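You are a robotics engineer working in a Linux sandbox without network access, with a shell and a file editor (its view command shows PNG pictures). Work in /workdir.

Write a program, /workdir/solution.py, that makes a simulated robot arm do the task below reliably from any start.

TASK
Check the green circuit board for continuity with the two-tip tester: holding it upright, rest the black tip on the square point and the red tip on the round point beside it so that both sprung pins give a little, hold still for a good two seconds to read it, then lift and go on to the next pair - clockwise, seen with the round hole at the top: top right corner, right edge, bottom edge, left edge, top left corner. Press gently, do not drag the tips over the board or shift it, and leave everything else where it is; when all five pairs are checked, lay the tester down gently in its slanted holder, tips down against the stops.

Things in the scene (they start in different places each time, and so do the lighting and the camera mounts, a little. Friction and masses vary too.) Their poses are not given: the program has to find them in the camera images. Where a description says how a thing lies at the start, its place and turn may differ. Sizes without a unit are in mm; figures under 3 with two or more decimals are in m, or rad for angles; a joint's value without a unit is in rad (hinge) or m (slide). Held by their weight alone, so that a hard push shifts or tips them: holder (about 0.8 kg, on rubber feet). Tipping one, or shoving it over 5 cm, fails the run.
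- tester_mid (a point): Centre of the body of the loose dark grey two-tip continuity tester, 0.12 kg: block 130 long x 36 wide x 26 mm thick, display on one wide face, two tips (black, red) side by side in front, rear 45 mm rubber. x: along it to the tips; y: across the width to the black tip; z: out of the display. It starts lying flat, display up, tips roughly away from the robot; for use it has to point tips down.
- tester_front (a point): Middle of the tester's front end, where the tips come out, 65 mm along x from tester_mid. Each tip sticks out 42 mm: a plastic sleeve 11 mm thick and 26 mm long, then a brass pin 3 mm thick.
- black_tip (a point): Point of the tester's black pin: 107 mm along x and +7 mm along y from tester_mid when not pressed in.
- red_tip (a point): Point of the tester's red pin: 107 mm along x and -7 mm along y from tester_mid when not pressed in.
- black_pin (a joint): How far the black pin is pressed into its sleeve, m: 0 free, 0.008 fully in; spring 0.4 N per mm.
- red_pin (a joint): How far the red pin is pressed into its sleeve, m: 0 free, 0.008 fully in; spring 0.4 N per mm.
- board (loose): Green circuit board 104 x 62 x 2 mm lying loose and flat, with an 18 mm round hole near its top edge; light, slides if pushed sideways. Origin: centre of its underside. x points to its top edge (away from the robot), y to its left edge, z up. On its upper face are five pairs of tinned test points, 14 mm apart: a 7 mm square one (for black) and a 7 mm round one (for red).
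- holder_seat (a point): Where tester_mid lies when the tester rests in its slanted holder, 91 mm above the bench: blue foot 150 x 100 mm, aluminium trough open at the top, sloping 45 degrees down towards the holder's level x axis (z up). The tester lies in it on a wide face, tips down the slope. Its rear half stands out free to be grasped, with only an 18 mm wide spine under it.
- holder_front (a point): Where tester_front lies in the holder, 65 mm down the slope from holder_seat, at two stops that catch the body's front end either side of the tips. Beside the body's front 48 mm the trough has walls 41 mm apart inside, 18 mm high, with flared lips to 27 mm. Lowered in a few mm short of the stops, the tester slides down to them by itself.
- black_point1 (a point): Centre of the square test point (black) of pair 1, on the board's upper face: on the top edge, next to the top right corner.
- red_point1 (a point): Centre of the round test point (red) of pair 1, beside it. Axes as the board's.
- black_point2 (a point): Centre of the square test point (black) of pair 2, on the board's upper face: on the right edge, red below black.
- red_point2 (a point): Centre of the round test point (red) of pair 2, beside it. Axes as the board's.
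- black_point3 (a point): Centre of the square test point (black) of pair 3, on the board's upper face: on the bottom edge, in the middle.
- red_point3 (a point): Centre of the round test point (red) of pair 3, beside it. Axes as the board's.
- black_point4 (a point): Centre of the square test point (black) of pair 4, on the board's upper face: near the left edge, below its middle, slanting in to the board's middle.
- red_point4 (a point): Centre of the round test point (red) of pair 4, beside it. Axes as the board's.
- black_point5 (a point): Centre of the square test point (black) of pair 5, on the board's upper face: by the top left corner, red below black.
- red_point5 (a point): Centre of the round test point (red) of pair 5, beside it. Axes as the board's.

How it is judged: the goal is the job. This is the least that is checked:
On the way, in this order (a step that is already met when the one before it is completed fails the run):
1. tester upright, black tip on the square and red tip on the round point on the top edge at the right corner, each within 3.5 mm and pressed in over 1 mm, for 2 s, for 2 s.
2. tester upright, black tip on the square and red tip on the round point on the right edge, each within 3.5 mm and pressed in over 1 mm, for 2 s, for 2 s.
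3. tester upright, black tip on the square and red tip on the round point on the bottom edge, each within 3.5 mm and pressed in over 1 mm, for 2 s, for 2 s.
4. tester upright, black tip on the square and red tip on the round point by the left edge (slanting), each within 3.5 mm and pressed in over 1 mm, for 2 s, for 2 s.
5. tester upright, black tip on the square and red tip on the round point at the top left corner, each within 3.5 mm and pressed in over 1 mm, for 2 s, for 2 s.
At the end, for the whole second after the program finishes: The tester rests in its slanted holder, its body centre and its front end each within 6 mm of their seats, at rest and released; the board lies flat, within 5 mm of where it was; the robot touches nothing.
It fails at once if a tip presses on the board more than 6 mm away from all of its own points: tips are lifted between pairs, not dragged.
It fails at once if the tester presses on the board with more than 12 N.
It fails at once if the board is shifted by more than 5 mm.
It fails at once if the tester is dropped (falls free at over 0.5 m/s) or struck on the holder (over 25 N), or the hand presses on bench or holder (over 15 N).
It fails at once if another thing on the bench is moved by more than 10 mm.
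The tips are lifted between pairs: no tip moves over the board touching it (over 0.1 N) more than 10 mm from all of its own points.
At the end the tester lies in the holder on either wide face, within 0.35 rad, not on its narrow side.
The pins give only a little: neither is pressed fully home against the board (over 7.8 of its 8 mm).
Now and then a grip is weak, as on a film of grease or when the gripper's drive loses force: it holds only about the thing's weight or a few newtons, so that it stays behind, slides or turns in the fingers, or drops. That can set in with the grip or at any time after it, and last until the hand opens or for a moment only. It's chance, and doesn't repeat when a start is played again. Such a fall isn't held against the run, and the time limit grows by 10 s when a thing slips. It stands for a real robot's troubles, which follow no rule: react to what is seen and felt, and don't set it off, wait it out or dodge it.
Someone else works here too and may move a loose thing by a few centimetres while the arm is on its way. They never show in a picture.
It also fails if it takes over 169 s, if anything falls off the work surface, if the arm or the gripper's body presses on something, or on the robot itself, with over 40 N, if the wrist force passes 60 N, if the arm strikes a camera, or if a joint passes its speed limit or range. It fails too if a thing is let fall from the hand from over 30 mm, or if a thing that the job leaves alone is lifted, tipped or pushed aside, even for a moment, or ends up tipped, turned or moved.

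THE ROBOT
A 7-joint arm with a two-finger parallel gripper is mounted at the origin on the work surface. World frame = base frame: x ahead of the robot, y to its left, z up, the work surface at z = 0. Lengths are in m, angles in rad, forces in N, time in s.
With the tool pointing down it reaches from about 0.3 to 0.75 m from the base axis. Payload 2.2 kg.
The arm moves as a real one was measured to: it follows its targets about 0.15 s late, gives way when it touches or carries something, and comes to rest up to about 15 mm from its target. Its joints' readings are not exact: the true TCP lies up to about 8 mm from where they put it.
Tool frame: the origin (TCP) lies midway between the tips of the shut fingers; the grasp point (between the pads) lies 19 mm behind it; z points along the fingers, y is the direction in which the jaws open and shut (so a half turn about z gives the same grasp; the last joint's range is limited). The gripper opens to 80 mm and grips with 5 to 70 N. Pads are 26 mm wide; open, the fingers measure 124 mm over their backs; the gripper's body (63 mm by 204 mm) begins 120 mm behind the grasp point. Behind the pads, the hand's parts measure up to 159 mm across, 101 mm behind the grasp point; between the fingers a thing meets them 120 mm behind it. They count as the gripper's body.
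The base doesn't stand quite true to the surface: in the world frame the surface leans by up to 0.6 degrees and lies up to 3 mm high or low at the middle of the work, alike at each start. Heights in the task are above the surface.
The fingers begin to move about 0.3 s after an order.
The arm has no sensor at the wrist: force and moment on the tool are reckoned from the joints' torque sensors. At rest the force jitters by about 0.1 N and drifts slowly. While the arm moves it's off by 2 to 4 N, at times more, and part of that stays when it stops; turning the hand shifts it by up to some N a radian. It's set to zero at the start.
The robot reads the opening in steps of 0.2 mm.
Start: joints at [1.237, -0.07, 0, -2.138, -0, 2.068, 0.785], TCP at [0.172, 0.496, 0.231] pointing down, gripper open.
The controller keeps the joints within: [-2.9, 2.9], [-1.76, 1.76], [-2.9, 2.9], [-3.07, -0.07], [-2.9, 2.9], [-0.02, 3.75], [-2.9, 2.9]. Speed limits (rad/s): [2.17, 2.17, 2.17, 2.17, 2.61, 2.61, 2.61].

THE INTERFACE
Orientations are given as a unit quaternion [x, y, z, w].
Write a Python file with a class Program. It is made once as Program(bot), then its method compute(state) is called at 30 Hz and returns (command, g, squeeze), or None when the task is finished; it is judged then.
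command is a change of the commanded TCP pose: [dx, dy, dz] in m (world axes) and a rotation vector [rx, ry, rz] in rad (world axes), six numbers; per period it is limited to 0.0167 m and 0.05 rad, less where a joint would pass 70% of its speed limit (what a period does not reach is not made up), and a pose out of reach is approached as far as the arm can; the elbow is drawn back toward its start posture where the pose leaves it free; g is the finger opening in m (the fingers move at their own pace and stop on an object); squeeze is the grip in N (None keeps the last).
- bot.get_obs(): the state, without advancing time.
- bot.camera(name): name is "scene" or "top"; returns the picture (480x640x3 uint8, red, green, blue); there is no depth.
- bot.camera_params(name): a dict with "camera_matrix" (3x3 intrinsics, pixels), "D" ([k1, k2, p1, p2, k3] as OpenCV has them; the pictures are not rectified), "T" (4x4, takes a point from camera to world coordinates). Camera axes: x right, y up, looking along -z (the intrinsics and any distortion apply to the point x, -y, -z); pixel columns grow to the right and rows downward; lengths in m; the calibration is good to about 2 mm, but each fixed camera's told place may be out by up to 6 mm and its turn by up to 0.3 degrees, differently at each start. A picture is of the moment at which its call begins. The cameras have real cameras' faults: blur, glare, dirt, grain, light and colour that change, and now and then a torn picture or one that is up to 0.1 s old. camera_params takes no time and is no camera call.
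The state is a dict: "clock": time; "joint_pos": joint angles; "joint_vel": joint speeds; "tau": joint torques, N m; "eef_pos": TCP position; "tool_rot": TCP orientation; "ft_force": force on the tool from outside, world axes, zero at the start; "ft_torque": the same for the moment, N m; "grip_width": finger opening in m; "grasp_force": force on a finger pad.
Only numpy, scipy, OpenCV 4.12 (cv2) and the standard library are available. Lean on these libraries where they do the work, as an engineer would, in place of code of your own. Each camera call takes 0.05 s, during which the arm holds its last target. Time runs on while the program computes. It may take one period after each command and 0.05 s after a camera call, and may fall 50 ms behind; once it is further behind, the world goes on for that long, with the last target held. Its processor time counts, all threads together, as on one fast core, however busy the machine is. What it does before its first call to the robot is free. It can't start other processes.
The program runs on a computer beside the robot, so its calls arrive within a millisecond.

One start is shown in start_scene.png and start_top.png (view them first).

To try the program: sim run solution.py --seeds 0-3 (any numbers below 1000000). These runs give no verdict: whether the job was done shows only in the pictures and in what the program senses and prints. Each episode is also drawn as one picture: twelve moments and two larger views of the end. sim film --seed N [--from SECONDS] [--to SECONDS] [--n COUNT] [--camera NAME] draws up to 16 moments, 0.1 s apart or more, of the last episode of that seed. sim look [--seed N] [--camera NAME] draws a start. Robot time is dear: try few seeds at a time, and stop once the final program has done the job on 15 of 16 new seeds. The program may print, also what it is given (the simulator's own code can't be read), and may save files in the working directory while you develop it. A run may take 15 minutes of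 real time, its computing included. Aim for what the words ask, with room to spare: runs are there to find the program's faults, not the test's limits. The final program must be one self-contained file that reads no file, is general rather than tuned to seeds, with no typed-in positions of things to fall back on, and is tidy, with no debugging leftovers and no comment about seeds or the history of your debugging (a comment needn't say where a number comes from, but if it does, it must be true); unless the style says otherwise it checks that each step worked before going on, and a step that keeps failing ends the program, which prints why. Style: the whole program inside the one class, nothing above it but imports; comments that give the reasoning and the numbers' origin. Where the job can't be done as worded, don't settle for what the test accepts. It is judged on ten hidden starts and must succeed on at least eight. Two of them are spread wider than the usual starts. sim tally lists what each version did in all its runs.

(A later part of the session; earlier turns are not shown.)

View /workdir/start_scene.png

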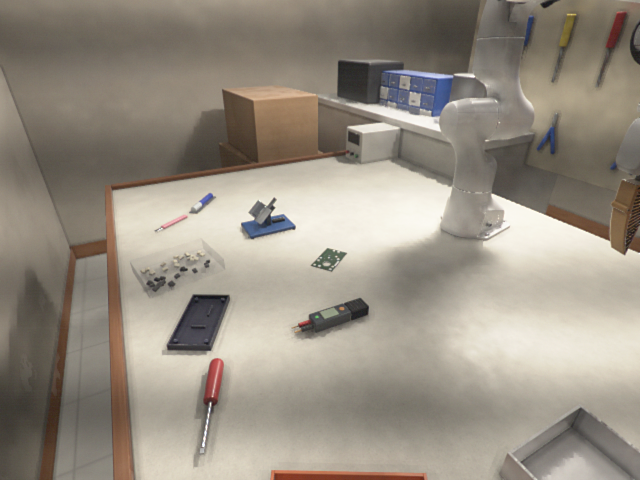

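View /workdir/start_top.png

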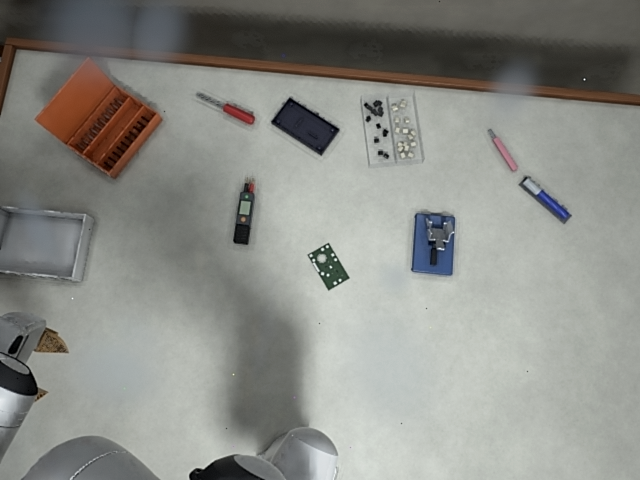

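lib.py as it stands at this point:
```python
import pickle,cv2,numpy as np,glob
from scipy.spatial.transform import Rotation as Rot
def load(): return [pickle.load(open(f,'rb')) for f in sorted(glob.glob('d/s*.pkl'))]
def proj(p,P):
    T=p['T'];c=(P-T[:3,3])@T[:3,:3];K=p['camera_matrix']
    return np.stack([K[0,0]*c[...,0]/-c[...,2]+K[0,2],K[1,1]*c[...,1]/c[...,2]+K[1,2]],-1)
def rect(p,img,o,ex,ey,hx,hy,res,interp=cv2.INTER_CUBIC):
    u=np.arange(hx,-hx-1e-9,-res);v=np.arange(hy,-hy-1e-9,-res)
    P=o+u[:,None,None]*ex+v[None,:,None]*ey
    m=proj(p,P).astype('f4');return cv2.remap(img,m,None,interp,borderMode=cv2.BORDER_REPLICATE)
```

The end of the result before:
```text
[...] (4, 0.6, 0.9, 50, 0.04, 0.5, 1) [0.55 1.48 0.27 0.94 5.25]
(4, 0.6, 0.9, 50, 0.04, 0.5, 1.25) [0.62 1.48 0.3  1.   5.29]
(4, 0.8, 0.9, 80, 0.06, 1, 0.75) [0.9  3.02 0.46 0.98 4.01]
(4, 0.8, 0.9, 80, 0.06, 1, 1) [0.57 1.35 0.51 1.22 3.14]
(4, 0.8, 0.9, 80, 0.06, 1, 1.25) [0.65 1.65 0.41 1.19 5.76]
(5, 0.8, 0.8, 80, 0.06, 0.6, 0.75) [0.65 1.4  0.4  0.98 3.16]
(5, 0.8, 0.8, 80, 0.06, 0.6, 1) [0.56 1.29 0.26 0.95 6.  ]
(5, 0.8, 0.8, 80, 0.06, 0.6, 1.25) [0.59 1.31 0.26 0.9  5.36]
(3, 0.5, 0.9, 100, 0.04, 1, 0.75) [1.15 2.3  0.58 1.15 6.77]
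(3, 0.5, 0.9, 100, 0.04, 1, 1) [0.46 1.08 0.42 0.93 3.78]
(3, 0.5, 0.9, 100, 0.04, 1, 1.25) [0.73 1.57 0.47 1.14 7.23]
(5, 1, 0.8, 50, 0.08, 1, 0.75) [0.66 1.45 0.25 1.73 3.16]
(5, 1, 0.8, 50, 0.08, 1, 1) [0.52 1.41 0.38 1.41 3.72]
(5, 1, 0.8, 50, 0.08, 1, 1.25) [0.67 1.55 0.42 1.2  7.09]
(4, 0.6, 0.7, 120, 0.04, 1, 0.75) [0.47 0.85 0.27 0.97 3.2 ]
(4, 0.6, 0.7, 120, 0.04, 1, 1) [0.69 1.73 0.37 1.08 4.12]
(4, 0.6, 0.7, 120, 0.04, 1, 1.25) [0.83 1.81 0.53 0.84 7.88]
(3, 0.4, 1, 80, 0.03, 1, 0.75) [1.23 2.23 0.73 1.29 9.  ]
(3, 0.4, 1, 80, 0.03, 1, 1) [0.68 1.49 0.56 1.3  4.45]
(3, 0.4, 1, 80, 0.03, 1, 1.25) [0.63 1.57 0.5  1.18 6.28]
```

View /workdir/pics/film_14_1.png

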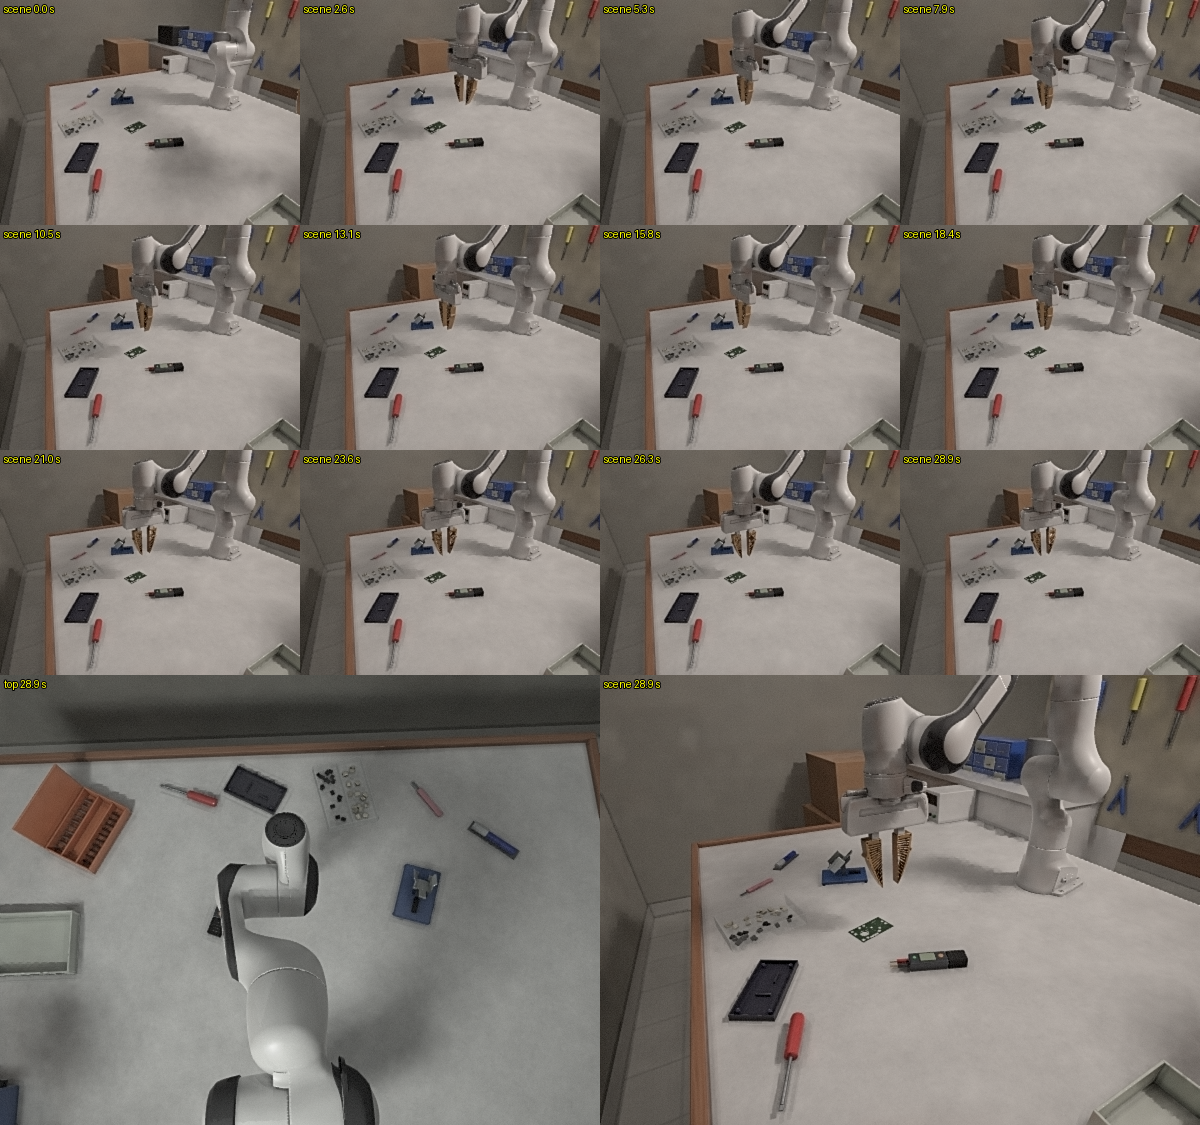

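```bash
cd /workdir; cat > solution.py <<'E'
from collections import deque

import cv2
import numpy as np
from scipy.spatial import ConvexHull


class Program:
    """Checks the board's five pairs of test points and lays the tester in its holder.

    Plan. The tester can only be taken off the bench from above, and with that grip the arm cannot
    stand it upright over the board. So it is laid in the holder first and taken again lengthwise.

    Seeing. Cameras and joint readings are each several mm out, more than a test point allows. Models of
    the three things are drawn into the pictures and fitted to a fraction of a pixel, and one Kalman
    filter holds the things' poses together with the errors of cameras, bench and joints. What counts in
    the end is tips against board in the same picture, and the height at which the pins are felt to touch.

    Moving. The arm is soft and its joints stick, so a servo on the joint readings makes up for both.
    The job is one generator; each yield is one control period. Poses are 4x4 matrices.
    """

    DT = 1 / 30

    # ---- The things (task description unless noted), m ----
    TIP = 0.107                 # pin points ahead of the tester's centre
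    BOARD_TOP = 0.002
    SEAT = (-0.0065, 0, 0.091)  # from the middle of the holder's foot; x fitted to pictures
    # (black, red) in the board's frame, in the order of checking; fitted to pictures of the board.
    PAIRS = np.array([[(44.6, -9.0), (44.6, -22.9)], [(19.8, -23.7), (5.8, -23.7)],
                      [(-44.1, 7.1), (-44.1, -6.9)], [(-8.2, 21.9), (-18.1, 12.1)],
                      [(45.6, 23.8), (31.9, 23.8)]]) / 1000

    # ---- The job ----
    OPEN = 0.066      # 15 mm to spare on each side of the tester
    SQUEEZE = 45
    HOVER = 0.014     # tips over the board while they are looked at
    DEPTH = 0.004     # middle of the pins' 8 mm of travel: 3.2 N for the two
    READ_TIME = 2.6   # "a good two seconds"

    # ---- The arm ----
    # Franka's modified Denavit-Hartenberg rows (a, d, alpha); they reproduce the TCP readings.
    DH = ((0, .333, 0), (0, 0, -np.pi / 2), (0, .316, np.pi / 2), (.0825, 0, np.pi / 2),
          (-.0825, .384, -np.pi / 2), (0, 0, np.pi / 2), (.088, 0, np.pi / 2))
    FLANGE, TCP = 0.107, 0.3123   # beyond the last joint
    # A spring and damper on each joint and another on the flange, plus dry friction (N m):
    # this model matches recorded moves of the arm to about 0.1 N m.
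    JOINT_SPRING = np.array([40, 30, 50, 25, 35, 25, 10.])
    JOINT_DAMPER = np.array([4, 6, 5, 5, 3, 2, 1.])
    FLANGE_SPRING = np.repeat([586, 13.], 3)
    FLANGE_DAMPER = np.repeat([30, 1.8], 3)
    FRICTION = np.array([.6, 1.28, .6, .6, 1., .79, .36])
    LAG = 5                       # periods that the arm runs behind its target

    # ---- The filter: six numbers (shift, turn) for each pose, seven for the joints' zero errors ----
    SLOT = {"scene": slice(0, 6), "top": slice(6, 12), "bench": slice(12, 18), "board": slice(18, 24),
            "holder": slice(24, 30), "tester": slice(30, 36), "joints": slice(36, 43)}
    FINE = 4                      # models are drawn at 4 x 4 samples a pixel

    def __init__(self, bot):
        cv2.setNumThreads(1)
        self.bot = bot
        self.models = {"board": self.board_model(), "holder": self.holder_model(), "tester": self.tester_model()}
        self.seat = self.pose(self.SEAT, (0, np.pi / 4, 0))
        self.to_tips = self.pose((self.TIP, 0, 0))

        self.lens, self.mount = {}, {}
        for cam in ("scene", "top"):
            params = bot.camera_params(cam)
            self.lens[cam] = np.array(params["camera_matrix"], float)
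            self.mount[cam] = np.array(params["T"]) @ np.diag([1, -1, -1, 1.])   # to OpenCV's axes
        self.backdrop = {}

        # Spreads are about half the bounds that the description gives.
        camera, bench = [.0035] * 3 + [.003] * 3, [0, 0, .002, .005, .005, 0]
        self.x = np.zeros(43)
        self.P = np.diag(np.square(camera + camera + bench + [0] * 18 + [.004] * 7))
        self.rests = {}           # thing: (what it rests on, its pose there)
        self.checked = 0

        self.sense(bot.get_obs())
        self.point = np.eye(4)    # the frame that is steered, from the TCP
        self.target = self.tcp.copy()
        self.path = deque([self.tcp] * (self.LAG + 1), self.LAG + 1)
        self.sent = deque([self.tcp] * 4, 4)
        self.trim = np.zeros(6)
        self.slack = np.zeros(7)
        self.yielding = False
        self.opening = self.OPEN
        self.job = self.run()

    def compute(self, state):
        self.sense(state)
        try:
            next(self.job)
        except StopIteration:
            return None
        except RuntimeError as why:
            print(f"Stopped after {self.checked} of 5 pairs: {why}")
            return None
        return self.servo(), self.opening, self.SQUEEZE

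    # ------------------------------------------------------------------ geometry

    @staticmethod
    def pose(shift=(0, 0, 0), turn=(0, 0, 0)):
        T = np.eye(4)
        T[:3, :3] = cv2.Rodrigues(np.array(turn, float))[0]
        T[:3, 3] = shift
        return T

    @staticmethod
    def apply(T, points):
        return points @ T[:3, :3].T + T[:3, 3]

    @staticmethod
    def turn_of(R):
        # Rodrigues rounds very small turns to zero, which would spoil numerical derivatives.
        small = (R[[2, 0, 1], [1, 2, 0]] - R[[1, 2, 0], [2, 0, 1]]) / 2
        return small if np.trace(R) > 3 - 1e-4 else cv2.Rodrigues(R)[0].ravel()

    def gap(self, A, B):
        """Shift and turn from B to A, in world axes."""
        return np.r_[A[:3, 3] - B[:3, 3], self.turn_of(A[:3, :3] @ B[:3, :3].T)]

    def moved(self, T, shift, turn=(0, 0, 0)):
        """T shifted and turned about its own origin, in world axes."""
        out = self.pose(T[:3, 3] + shift, turn)
        out[:3, :3] = out[:3, :3] @ T[:3, :3]
        return out

    def links(self, q):
        """Frames of the seven joints and, last, of the TCP."""
        T, frames = np.eye(4), []
        for (a, d, alpha), angle in zip(self.DH, q):
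            c, s, ca, sa = np.cos(angle), np.sin(angle), np.cos(alpha), np.sin(alpha)
            T = T @ [[c, -s, 0, a], [s * ca, c * ca, -sa, -sa * d], [s * sa, c * sa, ca, ca * d], [0, 0, 0, 1]]
            frames.append(T)
        return np.array(frames + [T @ self.pose((0, 0, self.TCP), (0, 0, -.785))])

    @staticmethod
    def jacobian(frames, point):
        axes = frames[:7, :3, 2]
        return np.vstack([np.cross(axes, point - frames[:7, :3, 3]).T, axes.T])

    def posture(self, T):
        """Joint angles for a TCP pose with the elbow upright, where the controller draws it; None if out of reach."""
        bearing = np.arctan2(T[1, 3], T[0, 3])
        q = np.array([bearing, .1, 0, -2.1, 0, 2.2, .785 + bearing - np.arctan2(T[1, 0], T[0, 0])])
        for _ in range(25):
            frames = self.links(q)
            error = self.gap(T, frames[7])
            if np.abs(error).max() < 1e-3:
                return q
            J = self.jacobian(frames, frames[7, :3, 3]) * [1, 1, 0, 1, 1, 1, 1]
            step = J.T @ np.linalg.solve(J @ J.T + 1e-4 * np.eye(6), error)
            q = q + step / max(1, np.abs(step).max() / .4)
        return None

    def comfort(self, T):
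        """Room (rad) left before the elbow is stretched or the wrist comes straight and spins."""
        q = self.posture(T)
        return -1 if q is None else min(3.1 - q[5], (-.6 - q[3]) / 2.5)

    # ------------------------------------------------------------------ moving

    def sense(self, state):
        self.state = state
        self.q = np.array(state["joint_pos"])
        self.frames = self.links(self.q)
        self.tcp = self.frames[7]

    def impedance(self):
        """Stiffness and damping that the joints feel."""
        J = self.jacobian(self.frames, self.apply(self.frames[6], np.array([0, 0, self.FLANGE])))
        return (np.diag(self.JOINT_SPRING) + J.T * self.FLANGE_SPRING @ J,
                np.diag(self.JOINT_DAMPER) + J.T * self.FLANGE_DAMPER @ J)

    def servo(self):
        """The command that keeps the steered frame on its path: PID plus a lead that overcomes friction."""
        self.path.append(self.target)
        due, next_due, previous, newest = (self.path[i] @ self.point for i in (0, 1, -2, -1))
        here = self.tcp @ self.point
        J = self.jacobian(self.frames, here[:3, 3])
        to_joints = J.T @ np.linalg.inv(J @ J.T + 1e-4 * np.eye(6))
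        error, step, speed = self.gap(due, here), self.gap(newest, previous), self.gap(next_due, due) / self.DT
        # Feedback fades out in fast moves, where the error is mostly lag, and is off against hard things.
        pace = max(np.linalg.norm(speed[:3]) / .05, np.linalg.norm(speed[3:]) / .2)
        gain = 0 if self.yielding else np.clip(2 - pace, 0, 1)
        error = gain * np.clip(error, -self.LIMIT, self.LIMIT)

        # slack: which way each joint is leaning on its friction, -1 to 1.
        self.slack = np.clip(self.slack + to_joints @ step / 4e-4 + to_joints @ error * ([70] * 4 + [35] * 3), -1, 1)
        self.trim += error * np.repeat([4, 2], 3) * self.DT
        lead = (self.trim + .6 * error + .04 * gain * (speed - J @ self.state["joint_vel"])
                + J @ np.linalg.solve(self.impedance()[0], .8 * self.FRICTION * self.slack))
        command = self.gap(self.moved(newest, lead[:3], lead[3:]) @ np.linalg.inv(self.point), self.sent[-1])
        command /= max(1, np.linalg.norm(command[:3]) / .016, np.linalg.norm(command[3:]) / .048)
        self.sent.append(self.moved(self.sent[-1], command[:3], command[3:]))
        return command

    LIMIT = np.repeat([.008, .04], 3)   # errors beyond this do not make the servo push harder

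    def shoulder_force(self):
        """Upward force on the hand plus a constant, from how far the shoulder joint gives way.

        While the shoulder keeps turning one way its friction is constant, and this is several times
        steadier than the arm's own force reading."""
        stiffness, damping = self.impedance()
        J = self.jacobian(self.frames, self.tcp[:3, 3])
        behind = np.linalg.lstsq(J, self.gap(self.sent[-3], self.tcp), rcond=None)[0]
        torque = stiffness @ behind - damping @ self.state["joint_vel"]
        return -torque[1] / self.jacobian(self.frames, (self.tcp @ self.point)[:3, 3])[2, 1]

    def wait(self, seconds):
        for _ in range(round(seconds / self.DT)):
            yield

    def to_readings(self, T):
        """What the TCP readings will say when the TCP truly is at T (near where it is now)."""
        return self.tcp @ np.linalg.inv(self.pose_of("hand")) @ T

    def go(self, T, speed=.3, spin=1.):
        """A smooth move of the TCP to the true pose T; speed and spin are peak values."""
        start, end = self.target @ self.point, self.to_readings(T) @ self.point
        back = np.linalg.inv(self.point)
        # Split the turn into a swing of the tool's axis and a roll about it, so that the last joint
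        # goes the way round that its range allows.
        axis, goal = self.target[:3, 2], T[:3, 2]
        swing = np.cross(axis, goal)
        swing *= np.arccos(np.clip(axis @ goal, -1, 1)) / (np.linalg.norm(swing) + 1e-12)
        swung = self.moved(start, np.zeros(3), swing)
        roll = self.gap(end, swung)[3:] @ goal
        if abs(self.q[6] + roll) > 3.3:
            roll -= np.copysign(2 * np.pi, roll)
        rest = self.gap(end, self.moved(swung, np.zeros(3), goal * roll))[3:]
        shift = end[:3, 3] - start[:3, 3]

        def at(t):
            k = (1 - np.cos(np.pi * min(t, 1))) / 2
            rolled = self.moved(self.moved(start, shift * k, axis * roll * k), np.zeros(3), swing * k)
            return self.moved(rolled, np.zeros(3), rest * k) @ back

        length, angle = np.linalg.norm(shift), np.hypot(np.linalg.norm(swing), roll)
        duration = max(np.pi / 2 * max(length / speed, angle / spin), 2.4 * np.sqrt(length), 1.3 * np.sqrt(angle), .2)
        t = 0
        while t < 1:
            # Slow down where a joint would pass 1.2 rad/s, well short of where the controller cuts commands.
            J = self.jacobian(self.frames, self.tcp[:3, 3])
            rates = np.linalg.lstsq(J, self.gap(at(t + self.DT / duration), self.target), rcond=None)[0] / self.DT
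            t += self.DT / duration / np.clip(np.abs(rates).max() / 1.2, 1, 5)
            self.target = at(t)
            yield

    def settle(self, within=.001, patience=1.2):
        yield from self.wait(.25)
        for _ in range(round(patience / self.DT)):
            error = self.gap(self.target @ self.point, self.tcp @ self.point)
            if np.linalg.norm(error[:3]) < within and np.abs(self.state["joint_vel"][1::2]).max() < .01:
                return
            yield

    def feel_to(self, T, speed, limit):
        """A slow straight move that stops if something pushes back by more than limit; True if it did."""
        start, end = self.target, self.to_readings(T)
        change = self.gap(end, start)
        length = np.linalg.norm(change[:3])
        forces = deque([self.state["ft_force"]] * 3, 20)
        steps = max(1, round(length / speed / self.DT))
        for i in range(1, steps + self.LAG):
            self.target = self.moved(start, *np.split(change * min(i / steps, 1), 2))
            yield
            forces.append(self.state["ft_force"])
            back = np.array(forces) @ -change[:3] / length
            if back[-2:].mean() - back[:-2][:8].mean() > limit:
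                self.target = self.tcp.copy()
                self.path.extend([self.target] * self.LAG)
                return True
        return False

    # ------------------------------------------------------------------ models of the things
    # A model is a list of flat faces, each with the number of its colour; sizes are in mm. Colours are
    # rough, relative to the bench's: every fit finds them anew. Sizes that the description does not
    # give were fitted to pictures.

    @staticmethod
    def oblong(x0, x1, y0, y1):
        return np.array([[x0, y0], [x1, y0], [x1, y1], [x0, y1]], float)

    @staticmethod
    def polygon(x, y, radius, corners=12, phase=0.):
        angles = phase + np.arange(corners) * 2 * np.pi / corners
        return np.c_[x + radius * np.cos(angles), y + radius * np.sin(angles)]

    @staticmethod
    def add_marks(model, outlines, z, colour):
        model["faces"] += [(np.c_[o, np.full(len(o), z)] / 1000, len(model["colours"])) for o in outlines]
        model["colours"].append(colour)

    def add_prism(self, model, outline, z0, z1, colour, frame=np.eye(4), plain=False):
        """Each face gets a shade of its own unless the prism is plain."""
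        low, high = (self.apply(frame, np.c_[outline, np.full(len(outline), z)]) / 1000 for z in (z0, z1))
        faces = [high, low[::-1]] + [np.array([low[i - 1], low[i], high[i], high[i - 1]]) for i in range(len(low))]
        model["faces"] += [(face, len(model["colours"]) + (0 if plain else i)) for i, face in enumerate(faces)]
        model["colours"] += [colour] * (1 if plain else len(faces))

    def board_model(self):
        model, tin = {"faces": [], "colours": [], "noise": (.0003, .008)}, (1.1, 1.1, 1.1)
        self.add_prism(model, self.oblong(-51.8, 51.8, -30.8, 30.8), 0, 2, (.25, .35, .25), plain=True)
        points = [self.polygon(-4.2, -4, 3.3)]   # a spot of solder
        for black, red in self.PAIRS * 1000:
            phase = np.arctan2(*(black - red)[::-1]) + np.pi / 4
            points += [self.polygon(*black, 4.95, 4, phase), self.polygon(*red, 3.6)]
        self.add_marks(model, points, 2.1, tin)
        self.add_marks(model, [self.oblong(.7, 26.6, 25.2, 29.1)], 2.1, tin)
        self.add_marks(model, [self.polygon(25.8, 4.1, 11.3, 16)], 2.1, (1, 1, 1))   # the hole and its rim
        return model

    def tester_model(self):
        model, black = {"faces": [], "colours": [], "noise": (.0004, .008)}, (.13, .13, .13)
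        lengthwise = self.pose(turn=np.full(3, 2 * np.pi / 3 / np.sqrt(3)))   # outline in y, z; drawn out along x
        section = np.array([(18, -11), (18, 11), (16, 13), (-16, 13), (-18, 11), (-18, -11), (-16, -13), (16, -13)])
        self.add_prism(model, section, -20, 64.5, (.3, .3, .32), lengthwise)
        self.add_prism(model, section, -64.5, -20, black, lengthwise)
        self.add_marks(model, [self.oblong(6.5, 40.5, -12, 12)], 14, (.75, .85, .7))   # display
        self.add_marks(model, [self.polygon(-6.6, 0, 5.9)], 14.5, (.95, .6, .35))      # button
        self.add_marks(model, [self.polygon(52.5, 0, 4)], 14.5, (.4, .8, .45))         # lamp
        for y, colour in ((7, black), (-7, (.75, .22, .22))):
            self.add_prism(model, self.polygon(y, 0, 5.9, 10), 64.5, 91, colour, lengthwise, plain=True)
            self.add_prism(model, self.polygon(y, 0, 1.6, 6), 91, 107, (.75, .62, .4), lengthwise, plain=True)
        return model

    def holder_model(self):
        model, metal, dark = {"faces": [], "colours": [], "noise": (.0008, .012)}, (.62, .62, .62), (.2, .2, .22)
        self.add_prism(model, self.oblong(-75, 75, -50, 50), 2, 13.5, (.27, .37, .62))
        self.add_prism(model, self.oblong(-6, 18, -17, 17), 13.5, 50, dark)
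        self.add_prism(model, self.oblong(-55.5, -11, -8, 8), 13.5, 23, dark)
        slope = self.pose(np.array(self.SEAT) * 1000 + (0, 0, 1), (0, np.pi / 4, 0))
        self.add_prism(model, self.oblong(-19.5, 17, -9, 9), -17.5, -13, metal, slope)       # spine
        self.add_prism(model, self.oblong(17, 68, -20.5, 20.5), -17.5, -13, metal, slope)    # floor
        self.add_prism(model, self.oblong(2, 29, -15, 15), -26.5, -17.5, dark, slope)
        lengthwise = slope @ self.pose(turn=np.full(3, 2 * np.pi / 3 / np.sqrt(3)))
        wall, stop = self.oblong(20.5, 25, -17.5, 5), self.oblong(13.5, 20.5, -13, 5)
        lip = np.array([[20.5, 5], [25, 5], [31, 11], [26.5, 13]])
        for side in (1, -1):
            for outline, start in ((wall, 17), (lip, 17), (stop, 65)):
                self.add_prism(model, (outline * (side, 1))[::side], start, 68, metal, lengthwise)
        return model

    # ------------------------------------------------------------------ drawing

    @staticmethod
    def pixels(K, points):
        return points[..., :2] / points[..., 2:] * K[[0, 1], [0, 1]] + K[:2, 2]

    @staticmethod
    def blur(image, sigma):
        return cv2.GaussianBlur(image, (0, 0), sigma, borderType=cv2.BORDER_REPLICATE)

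    def window(self, name, C, K, margin):
        """Box (left, top, right, bottom) round a thing whose pose in the camera's frame is C."""
        corners = self.pixels(K, self.apply(C, np.vstack([face for face, _ in self.models[name]["faces"]])))
        box = np.r_[corners.min(0) - margin, corners.max(0) + margin]
        return np.clip(box, (0, 0, 8, 8), (632, 472, 640, 480)).astype(int)

    def raster(self, name, C, K, box, fine):
        """Colour number (-1: none) and inverse depth at each sample."""
        u = ((np.arange((box[2] - box[0]) * fine) + .5) / fine - .5 + box[0]).astype(np.float32)[None]
        v = ((np.arange((box[3] - box[1]) * fine) + .5) / fine - .5 + box[1]).astype(np.float32)[:, None]
        labels, nearness = np.full((v.size, u.size), -1), np.zeros((v.size, u.size), np.float32)
        rays = np.linalg.inv(K)
        for face, label in self.models[name]["faces"]:
            points = self.apply(C, face)
            a, b = points[1] - points[0], points[2] - points[1]
            normal = a[[1, 2, 0]] * b[[2, 0, 1]] - a[[2, 0, 1]] * b[[1, 2, 0]]
            if normal @ points[0] >= 0:
                continue
            corners = self.pixels(K, points)
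            low, high = (np.maximum((c - box[:2] + .5) * fine, 0).astype(int) for c in (corners.min(0), corners.max(0)))
            part = np.s_[low[1]:high[1] + 1, low[0]:high[0] + 1]
            us, vs = u[:, part[1]], v[part[0]]
            du, dv, offset = (normal @ rays / (normal @ points[0])).tolist()
            near = us * du + (vs * dv + offset)
            inside = near > nearness[part]
            corners = corners.tolist()
            for (u0, v0), (u1, v1) in zip(corners, corners[1:] + corners[:1]):
                inside &= (vs - v0) * (u1 - u0) <= (us - u0) * (v1 - v0)
            labels[part][inside], nearness[part][inside] = label, near[inside]
        return labels, nearness

    def draw(self, name, C, K, box, fine=FINE):
        """Each visible colour's share of each pixel, those colours, and the mean inverse depth."""
        labels, nearness = self.raster(name, C, K, box, fine)
        height, width = box[3] - box[1], box[2] - box[0]
        rows, columns = np.nonzero(labels >= 0)
        seen, index = np.unique(np.r_[labels[rows, columns], 0], return_inverse=True)
        cells = (rows // fine * width + columns // fine) * len(seen) + index[:-1]
        shares = np.bincount(cells, minlength=height * width * len(seen)).reshape(height, width, -1) / fine ** 2
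        colours = np.array(self.models[name]["colours"], np.float32)[seen]
        return shares.astype(np.float32), colours, cv2.resize(nearness, (width, height), interpolation=cv2.INTER_AREA)

    def arm_mask(self, cam):
        """Pixels that the arm may cover, from generous hulls round fingers, hand and links."""
        frames = self.links(self.q + self.x[self.SLOT["joints"]])
        jaw = self.state["grip_width"] / 2
        hulls = [[(x, y, z) for x in (-.036, .036) for y in (-.106, .106) for z in (-.115, -.23)]]
        for side in (1, -1):
            hulls.append([(x, side * y, z) for x in (-.015, .015)
                          for y, z in ((jaw, .003), (jaw + .009, .003), (jaw, -.12), (jaw + .045, -.12))])
        hulls = [self.apply(frames[7], np.array(hull)) for hull in hulls]
        ball = np.array([(x, y, z) for x in (-1, 0, 1) for y in (-1, 0, 1) for z in (-1, 0, 1) if x or y or z], float)
        ball /= np.linalg.norm(ball, axis=1, keepdims=True)
        wrist = [self.apply(frames[6], np.array([0, 0, z])) for z in (-.04, self.FLANGE)]
        for a, b, radius in ((frames[1, :3, 3], frames[3, :3, 3], .11), (frames[3, :3, 3], frames[4, :3, 3], .125),
                             (frames[4, :3, 3], frames[6, :3, 3], .08), (*wrist, .06)):
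            hulls.append(np.vstack([a + radius * ball, b + radius * ball]))
        mask, to_camera = np.zeros((480, 640), np.uint8), np.linalg.inv(self.pose_of(cam))
        for hull in hulls:
            outline = self.pixels(self.lens[cam], self.apply(to_camera, hull))
            cv2.fillConvexPoly(mask, cv2.convexHull(np.round(outline).astype(np.int32)), 1)
        return mask

    # ------------------------------------------------------------------ the filter

    def pose_of(self, name, x=None):
        """True pose in the world of a camera, the bench, the hand or a thing, as state x has it."""
        x = self.x if x is None else x
        if name == "hand":
            return self.links(self.q + x[self.SLOT["joints"]])[7]
        error = x[self.SLOT[name]]
        change = self.pose(error[:3], error[3:])
        if name in self.mount:
            return self.mount[name] @ change
        if name == "bench":   # it leans about the middle of the reach
            return self.pose((.525, 0, 0)) @ change @ self.pose((-.525, 0, 0))
        support, place = self.rests[name]
        return self.pose_of(support, x) @ place @ change

    def seen_from(self, viewer, name, x=None):
        return np.linalg.inv(self.pose_of(viewer, x)) @ self.pose_of(name, x)

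    def sensitivity(self, viewer, name):
        """How a thing's pose seen from viewer changes with the state, in the thing's own axes."""
        undo = np.linalg.inv(self.seen_from(viewer, name))
        changes = [undo @ self.seen_from(viewer, name, self.x + step) for step in np.eye(self.x.size) * 1e-5]
        return np.array([np.r_[T[:3, 3], self.turn_of(T[:3, :3])] for T in changes]).T / 1e-5

    def rest_on(self, name, support, place, spread):
        """Forget where a thing was and take it to be at place on support."""
        slot = self.SLOT[name]
        self.rests[name] = (support, place)
        self.x[slot], self.P[slot], self.P[:, slot] = 0, 0, 0
        self.loosen(name, spread)

    def loosen(self, name, spread):
        self.P[self.SLOT[name], self.SLOT[name]] += np.diag(np.square(spread))

    def grip(self):
        """The tester's pose from the TCP."""
        return self.seen_from("hand", "tester")

    def note_gripped(self):
        """The jaws centre the tester and square it up; along them it stays where it was."""
        slot, free = self.SLOT["tester"], np.array([1, 0, 1, 0, 1, 0])
        held = self.grip()
        carry = np.eye(self.x.size)
        carry[slot] = self.sensitivity("hand", "tester") * free[:, None]
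        flip = self.pose(turn=(0 if held[1, 1] > 0 else np.pi, 0, 0))
        place = self.pose(held[:3, 3] * (1, 0, 1), (0, np.arctan2(-held[2, 0], held[0, 0]), 0)) @ flip
        self.rests["tester"] = ("hand", place)
        self.x[slot], self.P = 0, carry @ self.P @ carry.T
        self.loosen("tester", [.0015, .0005, .0015, .005, .03, .005])

    def note_touch(self, error, spread):
        """The tips are lower over the board than was thought, by error."""
        def height(x):
            return (self.seen_from("board", "tester", x) @ self.to_tips)[2, 3]
        H = np.array([height(self.x + step) - height(self.x) for step in np.eye(self.x.size) * 1e-5]) / 1e-5
        gain = self.P @ H / (H @ self.P @ H + spread ** 2)
        self.x, self.P = self.x - gain * error, self.P - np.outer(gain, H @ self.P)

    # ------------------------------------------------------------------ seeing

    def picture(self, cam, rounds=1):
        """The median of three shots rejects a torn or stale one. Scaled so that the bench is about 1."""
        image = np.zeros((480, 640, 3), np.float32)
        for _ in range(rounds):
            a, b, c = (self.bot.camera(cam) for _ in range(3))
            image += np.maximum(np.minimum(a, b), np.minimum(np.maximum(a, b), c))
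        self.sense(self.bot.get_obs())
        bench = image[200:400:4, 100:540:4][self.arm_mask(cam)[200:400:4, 100:540:4] == 0]
        return image / np.maximum(np.median(bench, axis=0), 1)

    def paint_over(self, image, known):
        """The image continued smoothly from the known pixels over the others."""
        weight = known.astype(np.float32)
        both = np.dstack([image * weight[..., None], weight])
        both = self.blur(both, 2.5) + .02 * self.blur(both, 7.5) + 1e-4 * both.mean((0, 1)) + 1e-9
        return both[..., :3] / both[..., 3:]

    def find(self, name, image, turns, rolls=(0,)):
        """Search the top picture for a thing lying on the bench within reach; returns the match, 0 to 1."""
        cell, height = .0025, {"board": 0, "holder": 0, "tester": .013}[name]
        xs, ys = np.arange(.88, .18, -cell), np.arange(.66, -.66, -cell)
        grid = np.stack(np.broadcast_arrays(xs[:, None], ys, {"board": .002, "holder": .014, "tester": .02}[name]), -1)
        to_camera = np.linalg.inv(self.pose_of("top")) @ self.pose_of("bench")
        plan = cv2.remap(image, self.pixels(self.lens["top"], self.apply(to_camera, grid)).astype(np.float32), None,
                         cv2.INTER_LINEAR, borderMode=cv2.BORDER_REPLICATE)
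        # Dividing by the local bench colour takes out shadows and tints.
        rough = np.clip(cv2.resize(plan, None, fx=.25, fy=.25, interpolation=cv2.INTER_AREA) * 100, 1, 255)
        plan /= cv2.resize(cv2.medianBlur(rough.astype(np.uint8), 25), plan.shape[1::-1]) / np.float32(100)
        # Brightness and two colour differences, stressed so that blue and green tell.
        mix = np.array([[1 / 3, 1 / 3, 1 / 3], [-1, 1, 0], [0, -1, 1]], np.float32)
        plan = cv2.transform(self.blur(np.minimum(plan, 1.3), 1), mix)

        half = 48
        above = np.array([[0, -1, 0, 0], [-1, 0, 0, 0], [0, 0, -1, 10], [0, 0, 0, 1.]])   # a camera 10 m overhead
        K = np.array([[10 / cell, 0, half], [0, 10 / cell, half], [0, 0, 1]])
        reach = np.hypot(xs[half:-half, None], ys[half:-half])
        best = (-1, None)
        for roll in rolls:
            lying = self.pose((0, 0, height + .005 * abs(np.sin(roll))), (roll, 0, 0))
            shares, colours, _ = self.draw(name, above @ lying, K, np.array([0, 0, 2 * half + 1, 2 * half + 1]))
            sample = cv2.transform(self.blur(shares @ (colours - 1), 1.2), mix)
            sample = np.dstack([sample, cv2.dilate(shares.sum(2), np.ones((11, 11)))])
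            for turn in turns:
                turned = cv2.warpAffine(sample, cv2.getRotationMatrix2D((half, half), np.degrees(turn), 1), sample.shape[:2])
                left, top, width, length = cv2.boundingRect((turned[..., 3] > .5).astype(np.uint8))
                match = cv2.matchTemplate(plan, turned[top:top + length, left:left + width, :3].copy(), cv2.TM_CCOEFF_NORMED)
                match = match[top:top + reach.shape[0], left:left + reach.shape[1]] * (reach < .76)
                _, score, _, (column, row) = cv2.minMaxLoc(match)
                if score > best[0]:
                    best = (score, self.pose((xs[row + half], ys[column + half], 0), (0, 0, turn)) @ lying)
        return best

    def hidden(self, cam, name, box, nearness):
        """Pixels in box where the arm or another thing may be in the way."""
        mask = self.arm_mask(cam)[box[1]:box[3], box[0]:box[2]]
        for other in self.rests:
            # Board and holder behind the tester do no harm: they are part of its backdrop.
            if other != name and (name, other) != ("tester", "board"):
                near = self.raster(other, self.seen_from(cam, other), self.lens[cam], box, 1)[1]
                mask = mask | (near > (nearness if name == "tester" else 0))
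        return cv2.dilate(mask, np.ones((3, 3))) > 0

    def search(self, cam, name, image, C, reach):
        """The sideways shift, up to reach pixels, at which the drawn thing best matches: (match, shift in own axes)."""
        K = self.lens[cam]
        box = self.window(name, C, K, 3)
        shares, colours, nearness = self.draw(name, C, K, box, 2)
        cover = shares.sum(2)
        mask = (cv2.dilate(cover, np.ones((5, 5))) > 0) & ~self.hidden(cam, name, box, self.nearest(nearness, cover))
        if (cover * mask).sum() < max(60, .2 * cover.sum()):
            return None
        behind = self.backdrop[cam][box[1]:box[3], box[0]:box[2]] if name == "tester" and cam in self.backdrop else 1
        sample = self.blur(shares @ colours + (1 - cover[..., None]) * behind, .8)
        area = cv2.getRectSubPix(image, tuple(box[2:] - box[:2] + 2 * reach), tuple((box[:2] + box[2:] - 1) / 2))
        match = cv2.matchTemplate(area, sample, cv2.TM_CCOEFF_NORMED, mask=mask.astype(np.uint8))
        _, score, _, place = cv2.minMaxLoc(np.nan_to_num(match, posinf=0, neginf=0))
        return score, np.r_[np.array(place) - reach, 0] * C[2, 3] / K[0, 0] @ C[:3, :3]

    def nearest(self, nearness, cover):
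        """Inverse depth of a drawn thing, continued a little beyond its outline."""
        return (self.blur(nearness, 1.5) + 1e-5 * nearness.sum()/ (cover.sum() + 1e-6)) / (self.blur(cover, 1.5) + 1e-5)

    def refine(self, cam, name, image, C0, change, prior):
        """Fit a thing's pose C0 * change to the picture by Gauss-Newton steps, under a prior covariance.

        Returns the change, its covariance, and the share of the thing's contrast that the drawing explains."""
        K, stiffness = self.lens[cam], np.linalg.inv(prior)
        box = self.window(name, C0 @ self.pose(change[:3], change[3:]), K, 9)
        part = np.s_[box[1]:box[3], box[0]:box[2]]
        rays = np.dstack([*np.mgrid[part][::-1], np.ones(image[part].shape[:2])]) @ np.linalg.inv(K).T
        backdrop = self.backdrop[cam][part] + .05 if name == "tester" and cam in self.backdrop else np.ones_like(image[part])
        hidden, trust = None, 1
        for softness in (1.2, 1.2, .8, .5, .01, .01, .01):   # coarse to fine, pixels
            C = C0 @ self.pose(change[:3], change[3:])
            shares, colours, nearness = self.draw(name, C, K, box)
            cover = shares.sum(2)
            nearness = np.maximum(self.nearest(nearness, cover), .1)
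            if hidden is None or softness == .5:
                hidden = self.hidden(cam, name, box, nearness)
            rim = np.ones((7, 7) if softness > 1 else (5, 5))
            behind = backdrop * self.paint_over(image[part] / backdrop, (cv2.dilate(cover, rim) == 0) & ~hidden)
            used = (cv2.dilate(cover, np.ones((5, 5))) > 0) & ~hidden
            behind, seen = self.blur(behind, softness), self.blur(image[part], softness)
            shares = self.blur(shares, np.hypot(.6, softness)).reshape(shares.shape)   # .6: the cameras' own blur
            cover = shares.sum(2, keepdims=True)

            # The faces' colours by least squares, drawn gently towards the model's.
            A, wanted = shares[used], (seen - (1 - cover) * behind)[used]
            trust = np.ones((len(A), 1))
            for _ in range(2):
                pull = (.3 + 2 * softness) * np.eye(len(colours))
                shades = np.linalg.solve(A.T @ (A * trust) + pull, A.T @ (wanted * trust) + pull @ colours)
                misfit = wanted - A @ shades
                trust = 1 / (1 + (misfit ** 2).sum(1, keepdims=True) / .15 ** 2)

            # How the drawing changes as the thing moves: its slopes times the motion of each pixel.
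            front = shares @ shades.astype(np.float32)
            dv, du = ((f - c * behind)[used] for f, c in zip(np.gradient(front, axis=(0, 1)), np.gradient(cover, axis=(0, 1))))
            ray, near = rays[used], nearness[used][:, None]
            points = self.apply(np.linalg.inv(C), ray / near)
            J = 0
            for axis, slope in enumerate((du, dv)):
                along = (C[axis, :3] - ray[:, axis:axis + 1] * C[2, :3]) * K[axis, axis] * near
                J = J - slope[..., None] * np.hstack([along, np.cross(points, along)])[:, None]
            # A seventh unknown takes up a picture that is sharper or softer than the drawing.
            sharpness = cv2.Laplacian(front + (1 - cover) * behind, -1)[used]
            J = (np.dstack([J, sharpness]) * np.sqrt(trust)[..., None]).reshape(-1, 7)
            # Neighbouring pixels and the three colours err alike, so 20 values count as one.
            variance = 20 * ((misfit ** 2 * trust).sum() / (3 * trust.sum() + 1e-6) + 1e-4)
            information = J.T @ J / variance + np.pad(stiffness, (0, 1)) + 1e-6 * np.eye(7)
            push = J.T @ (misfit * np.sqrt(trust)).ravel() / variance - np.r_[stiffness @ change, 0]
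            change = change + np.linalg.solve(information, push)[:6]
        explained = 1 - (misfit ** 2).sum() / (((seen - behind)[used] ** 2).sum() + 1e-6)
        return change, np.linalg.inv(information)[:6, :6], explained

    def observe(self, cam, name, image, reach=8):
        """Fit a thing in a picture and tell the filter. True if it is as expected, False if not, None if hidden."""
        C = self.seen_from(cam, name)
        found = self.search(cam, name, image, C, reach)
        if found is None:
            return None
        match, shift = found
        # What no single picture can be trusted for: small shifts and turns, and distance judged from size.
        sight = C[:3, 3] @ C[:3, :3] / np.linalg.norm(C[:3, 3])
        H = self.sensitivity(cam, name)
        prior = H @ self.P @ H.T + np.diag(np.repeat(self.models[name]["noise"], 3) ** 2)
        prior[:3, :3] += np.outer(sight, sight) * .015 ** 2
        change, spread, explained = self.refine(cam, name, image, C, np.r_[shift, 0, 0, 0], prior)
        surprise = np.sqrt(change @ np.linalg.solve(prior, change))
        return self.accept(cam, name, match, explained, surprise, change, H, prior, spread)

    def accept(self, cam, name, match, explained, surprise, change, H, prior, spread):
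        if match < .5 or explained < .7 or surprise > 6:
            return False
        gain = self.P @ H.T @ np.linalg.inv(prior)
        self.x = self.x + gain @ change
        self.P = self.P - gain @ (prior - spread) @ gain.T
        return True

    def look(self, *names, cams=("scene", "top")):
        """Observe things with the cameras; for each, True if seen as expected, False if not, None if hidden."""
        results = {name: [] for name in names}
        for cam in cams:
            image = self.picture(cam)
            for name in names:
                results[name].append(self.observe(cam, name, image))
        return [True if True in r else False if False in r else None for r in results.values()]

    def keep_backdrop(self, cam, image):
        """Remember the picture without tester and arm: it is what shows behind the tester later."""
        everything = np.array([0, 0, 640, 480])
        covered = self.arm_mask(cam) | (self.raster("tester", self.seen_from(cam, "tester"), self.lens[cam], everything, 1)[0] >= 0)
        known = cv2.dilate(covered, np.ones((11, 11))) == 0
        self.backdrop[cam] = np.where(known[..., None], image, self.paint_over(image, known))

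    def survey(self, *names):
        """Find things on the bench afresh; the arm must be out of the way."""
        images = {cam: self.picture(cam, 2) for cam in ("top", "scene")}
        for name in names:
            match, place = self.find(name, images["top"], np.radians(np.arange(-84, 85, 7)))
            if match < .5:
                raise RuntimeError(f"the {name} is not to be seen")
            self.rest_on(name, "bench", place, [.01, .01, .0002, .002, .002, .1])
        for cam, image in images.items():
            for name in names:
                self.observe(cam, name, image, 10)
        for cam, image in images.items():
            self.keep_backdrop(cam, image)

    # ------------------------------------------------------------------ the job

    def grip_for(self, angle, along, above):
        """TCP pose from the tester, for fingers at an angle to its length and their tips at (along, above)."""
        return self.pose((along, 0, above), (0, angle - np.pi / 2, 0)) @ np.diag([1, -1, -1, 1.])

    def carry(self, T, **pace):
        """Move the held tester's centre to T."""
        yield from self.go(T @ np.linalg.inv(self.grip()), **pace)

    def close_on_tester(self):
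        self.yielding = True
        self.opening = 0
        yield from self.wait(1.1)
        self.sense(self.bot.get_obs())
        self.note_gripped()
        self.target = self.tcp.copy()
        self.path.extend([self.target] * self.LAG)
        self.yielding = False
        self.point = self.grip() @ self.to_tips

    def pick_from_bench(self):
        seat = self.pose_of("holder") @ self.seat
        grips = [self.grip_for(np.radians(angle), -.008, -.003) for angle in (75, 70, 65, 60, 55, 50)]
        grip = max(grips, key=lambda g: min(self.comfort(self.pose_of("tester") @ g), self.comfort(self.moved(seat @ g, (0, 0, .04))), .25))
        yield from self.go(self.moved(self.pose_of("tester") @ grip, (0, 0, .05)), speed=.35)
        yield from self.settle(.003)
        self.look("tester")
        yield from self.go(self.moved(self.pose_of("tester") @ grip, (0, 0, .015)), speed=.1)
        yield from self.feel_to(self.pose_of("tester") @ grip, .02, 5)
        yield from self.settle(.002, .5)
        yield from self.close_on_tester()
        yield from self.go(self.moved(self.pose_of("hand"), (0, 0, .06)))
        yield from self.settle(.003)
        self.look("tester")

    def lay_in_holder(self):
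        seat = self.pose_of("holder") @ self.seat
        tips = self.pose_of("tester") @ self.to_tips
        yield from self.carry(self.moved(self.pose_of("tester"), (0, 0, max(0, .12 - tips[2, 3]))))
        yield from self.carry(self.moved(seat @ self.pose((-.01, 0, .035)), (0, 0, .07)))
        yield from self.carry(seat @ self.pose((-.01, 0, .04)))
        yield from self.settle()
        self.loosen("tester", [.001, 0, .001, 0, .01, 0])
        self.look("tester")
        seat = self.pose_of("holder") @ self.seat
        yield from self.carry(seat @ self.pose((-.004, 0, .018)), speed=.05)
        yield from self.settle()
        self.look("tester")
        seat = self.pose_of("holder") @ self.seat
        yield from self.feel_to(seat @ self.pose((-.004, 0, -.002)) @ np.linalg.inv(self.grip()), .015, 4)
        self.yielding = True
        self.opening = self.OPEN
        yield from self.wait(.9)
        self.yielding = False
        self.point = np.eye(4)
        self.rest_on("tester", "holder", self.seat, [.0015, .0015, .0015, .01, .02, .02])
        yield from self.go(self.pose_of("hand") @ self.pose((0, 0, -.05)), speed=.15)

    def pick_from_holder(self):
        grips = [self.grip_for(np.radians(angle), -.022, 0) for angle in (10, 14, 18, 22, 26, 30)]
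        pair = self.upright(0, .03)
        grip = max(grips, key=lambda g: min(self.comfort(self.pose_of("tester") @ g), self.comfort(pair @ g), .25))
        yield from self.go(self.pose_of("tester") @ grip @ self.pose((0, 0, -.06)), spin=.7)
        yield from self.settle(.003)
        self.look("tester")
        yield from self.go(self.pose_of("tester") @ grip, speed=.08)
        yield from self.settle()
        yield from self.close_on_tester()
        yield from self.carry(self.pose_of("tester") @ self.pose((-.012, 0, .035)), speed=.1)
        yield from self.carry(self.moved(self.pose_of("tester"), (0, 0, .08)))
        yield from self.settle(.003)
        self.look("tester")

    def upright(self, pair, height):
        """The tester's pose with its tips at a height over a pair."""
        black, red = self.PAIRS[pair]
        tips = self.pose((*(black + red) / 2, self.BOARD_TOP + height), (0, 0, np.arctan2(*(black - red)[::-1]) - np.pi / 2))
        return self.pose_of("board") @ tips @ self.pose(turn=(0, np.pi / 2, 0)) @ np.linalg.inv(self.to_tips)

    def tips_from(self, pair):
        """Where the two tips are from their points, in the board's axes."""
        tips = self.apply(self.seen_from("board", "tester"), np.array([(self.TIP, .007, 0), (self.TIP, -.007, 0)]))
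        return tips - np.c_[self.PAIRS[pair], [self.BOARD_TOP] * 2]

    def check_pair(self, pair):
        yield from self.carry(self.upright(pair, self.HOVER), spin=1.2)
        yield from self.settle()
        self.loosen("tester", [.0004, .0004, .0004, .002, .004, .002])
        self.look("board", "tester")
        yield from self.carry(self.upright(pair, self.HOVER - .003))
        start, record = self.target, []
        for i in range(int((self.HOVER + .001) / .006 / self.DT)):
            self.target = self.moved(start, (0, 0, -.006 * self.DT * (i + 1)))
            yield
            record.append((self.tips_from(pair)[:, 2].mean(), self.shoulder_force(), self.state["ft_force"][2]))
        self.record = record
        yield from self.wait(self.READ_TIME)
        self.look("tester", cams=("scene",))
        yield from self.carry(self.upright(pair, .025), speed=.06)
        self.checked += 1

    def run(self):
        self.survey("board", "holder", "tester")
        yield from self.pick_from_bench()
        yield from self.lay_in_holder()
        yield from self.pick_from_holder()
        # both cameras
        middle = self.pose_of("board")[:3, 3]
        for turn, lean, height in ((-1.2, .9, .12), (-1.57, 1.15, .04)):
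            tips = self.pose(middle + (0, 0, height), (0, 0, turn)) @ self.pose(turn=(0, lean + (.0 if lean < 1 else .7), 0))
            yield from self.carry(tips @ np.linalg.inv(self.to_tips)) if lean > 1 else self.carry(self.moved(self.pose_of("tester"), middle + (0, 0, height) - (self.pose_of("tester") @ self.to_tips)[:3, 3]))
            yield from self.settle()
            self.look("tester")
        for pair in range(5):
            yield from self.check_pair(pair)
        yield from self.lay_in_holder()
        yield from self.wait(.3)
        self.look("tester")
E
cat > dev_tail.py <<'E'

import pickle,os,time
Base=Program
class Program(Base):
    def __init__(s,bot):
        s.ev=[];s.log=[];s.depth=0;s.recs=[]
        Base.__init__(s,bot)
        s.tag='%.5f'%s.mount['top'][0,3]
    def compute(s,st):
        try: r=Base.compute(s,st)
        except Exception:
            s.save();raise
        s.log.append((st,s.target@s.point,s.tcp@s.point,s.sent[-1],s.shoulder_force()))
        if r is None or len(s.log)%300==0 and False: s.save()
        return r
    def save(s):
        k=len([f for f in os.listdir('d') if f.startswith('r')]);print('saved r%03d'%k)
        pickle.dump(dict(ev=s.ev,log=s.log,lens=s.lens,mount=s.mount,x=s.x,recs=s.recs),open('d/r%03d.pkl'%k,'wb'))
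    def say(s,*a): print('%5.1f'%s.state['clock'],*a)
    def picture(s,cam,*a):
        i=Base.picture(s,cam,*a);s.ev.append(('pic',s.state,cam,i.astype('f2')));return i
    def accept(s,cam,name,match,explained,surprise,change,*a):
        r=Base.accept(s,cam,name,match,explained,surprise,change,*a)
        if VERBOSE or not r: s.say(cam,name,'m%.2f e%.2f s%.1f'%(match,explained,surprise),np.round(change*1000,1),r)
        return r
def _wrap(n):
    f=getattr(Base,n)
    def g(s,*a,**k):
        if s.depth==0: s.ev.append((n,s.state,tuple(x for x in a if not(isinstance(x,np.ndarray) and x.ndim==3)),k))
        s.depth+=1
        try: return f(s,*a,**k)
        finally: s.depth-=1
    setattr(Program,n,g)
for n in('observe','rest_on','loosen','note_gripped','note_touch','keep_backdrop'):_wrap(n)
def _trace(n):
    f=getattr(Base,n)
    def g(s,*a,**k):
        if n!='feel_to':s.say(n,*a,'w%.1f f%.0f'%(s.state['grip_width']*1000,s.state['grasp_force']))
        r=yield from f(s,*a,**k)
        if n=='check_pair': s.recs.append(getattr(s,'record',None))
        if n=='feel_to':s.say('  felt',r)
        return r
    setattr(Program,n,g)
for n in('pick_from_bench','lay_in_holder','pick_from_holder','check_pair','feel_to'):_trace(n)
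VERBOSE=True
np.set_printoptions(suppress=True,linewidth=200)
E
cat > off.py <<'E'
import time,sys
from lib import *
exec(open('solution.py').read()+open('dev_tail.py').read())
class Bot:
    def __init__(s,d):s.d=d;s.i=0
    def camera_params(s,n):return s.d[n+'_p']
    def camera(s,n):s.i+=1;return s.d[n][s.i%8]
    def get_obs(s):return s.d['st']
PP=pickle.load(open('poses.pkl','rb'))
for k,d in enumerate(load()):
    p=Program(Bot(d));f=p.find
    def g(n,*a):
        r=f(n,*a);print(n,round(r[0],2),np.round(r[1][:2,3]-PP[n[0]][k][:2],3),end=' ');return r
    p.find=g;VERBOSE=k in(5,8,9)
    t=time.process_time();p.survey('board','holder','tester');print(k,round(time.process_time()-t,2),np.round(p.x[14:17]*1000,1))
E
export OMP_NUM_THREADS=1 OPENBLAS_NUM_THREADS=1; python3 off.py
```

```text
board 0.98 [0.002 0.001] holder 0.91 [ 0.002 -0.001] tester 0.84 [0.001 0.002] 0 8.61 [ 1.5  4.2 -1.3]
board 0.98 [0.001 0.001] holder 0.91 [ 0.003 -0.002] tester 0.94 [0.    0.001] 1 8.46 [ 0.2  3.9 -2.6]
board 0.97 [0.002 0.   ] holder 0.88 [ 0.001 -0.001] tester 0.77 [-0.001 -0.002] 2 6.48 [ 0.9 -0.1 -2.5]
board 0.98 [0.002 0.001] holder 0.85 [0.001 0.001] tester 0.93 [0.    0.003] 3 6.81 [ 0.8  3.1 -6.2]
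board 0.99 [0.    0.002] holder 0.86 [0.001 0.001] tester 0.82 [-0.001 -0.   ] 4 6.49 [0.4 4.7 0.1]
board 0.98 [0.002 0.001] holder 0.83 [0.002 0.001] tester 0.91 [ 0. -0.]   0.0 top board m0.90 e0.99 s0.6 [-0.5  0.7 -2.2 -2.5 -0.4 52.9] True
  0.0 top holder m0.74 e0.97 s2.1 [ -4.8  -1.5  16.2   5.1  20.  -88.5] True
  0.0 top tester m0.82 e0.96 s1.0 [ -0.9   1.8   9.4  -5.5  -2.1 -45.5] True
  0.0 scene board m0.98 e0.99 s1.1 [-1.8 -4.7 -0.8  3.5 -5.   7.2] True
  0.0 scene holder m0.81 e0.97 s1.7 [  3.9   3.8   2.7 -11.8  -1.3  -0.8] True
  0.0 scene tester m0.96 e0.99 s3.2 [  7.2 -11.   -9.8   9.9   1.9  10.7] True
5 5.66 [0.5 2.7 1.6]
board 0.97 [-0. -0.] holder 0.89 [0.002 0.001] tester 0.96 [ 0. -0.] 6 6.25 [ 0.1  1.9 -1.8]
board 0.98 [0.001 0.   ] holder 0.89 [ 0.003 -0.002] tester 0.9 [0.001 0.002] 7 6.3 [ 0.7  1.3 -5.2]
board 0.97 [-0.     0.002] holder 0.85 [0.    0.001] tester 0.81 [ 0.002 -0.005]   0.0 top board m0.90 e0.99 s0.6 [-0.3 -1.1  1.6  0.9 -2.7 51.8] True
  0.0 top holder m0.76 e0.97 s3.3 [-2.7 -8.3 33.  24.7 22.5 24.7] True
  0.0 top tester m0.71 e0.93 s1.3 [-3.8 -2.  13.5  4.4 -3.3 48.5] True
  0.0 scene board m0.93 e0.97 s1.5 [  6.3   3.5   1.3 -10.1  -8.3   3.6] True
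  0.0 scene holder m0.38 e0.72 s1.7 [ -0.7  -2.1  -3.5  11.2  10.1 -15.5] False
  0.0 scene tester m0.90 e0.96 s0.9 [ 1.  -0.4  0.  -4.2 -0.2  5.5] True
8 5.81 [ 0.5  4.7 -2.2]
board 0.99 [0. 0.] holder 0.85 [0.002 0.001] tester 0.89 [-0.    -0.002]   0.0 top board m0.94 e0.98 s0.8 [ 2.4 -0.4 -8.5  1.8 -4.8  0.3] True
  0.0 top holder m0.70 e0.95 s1.9 [-1.7 -4.  20.9  4.4 15.2 59.9] True
  0.0 top tester m0.81 e0.93 s1.7 [ 0.9  3.6 22.7 -6.   0.8 53.3] True
  0.0 scene board m0.95 e0.99 s2.2 [-12.3   3.9  -5.7   2.8 -10.4   2. ] True
  0.0 scene holder m0.51 e0.89 s1.7 [  6.4   7.7   5.3   6.6  -5.7 -14.6] True
  0.0 scene tester m0.94 e0.98 s2.9 [-11.5  -6.4  -9.6  -1.5  -7.   13.3] True
9 6.12 [ 0.5  5.2 -7.2]
board 0.99 [ 0.002 -0.001] holder 0.88 [0.003 0.001] tester 0.93 [ 0.001 -0.002] 10 6.11 [-0.3  1.7 -5.4]
board 0.98 [ 0.002 -0.001] holder 0.89 [ 0.002 -0.001] tester 0.88 [0.    0.002] 11 6.82 [ 0.5  3.3 -2.6]
```

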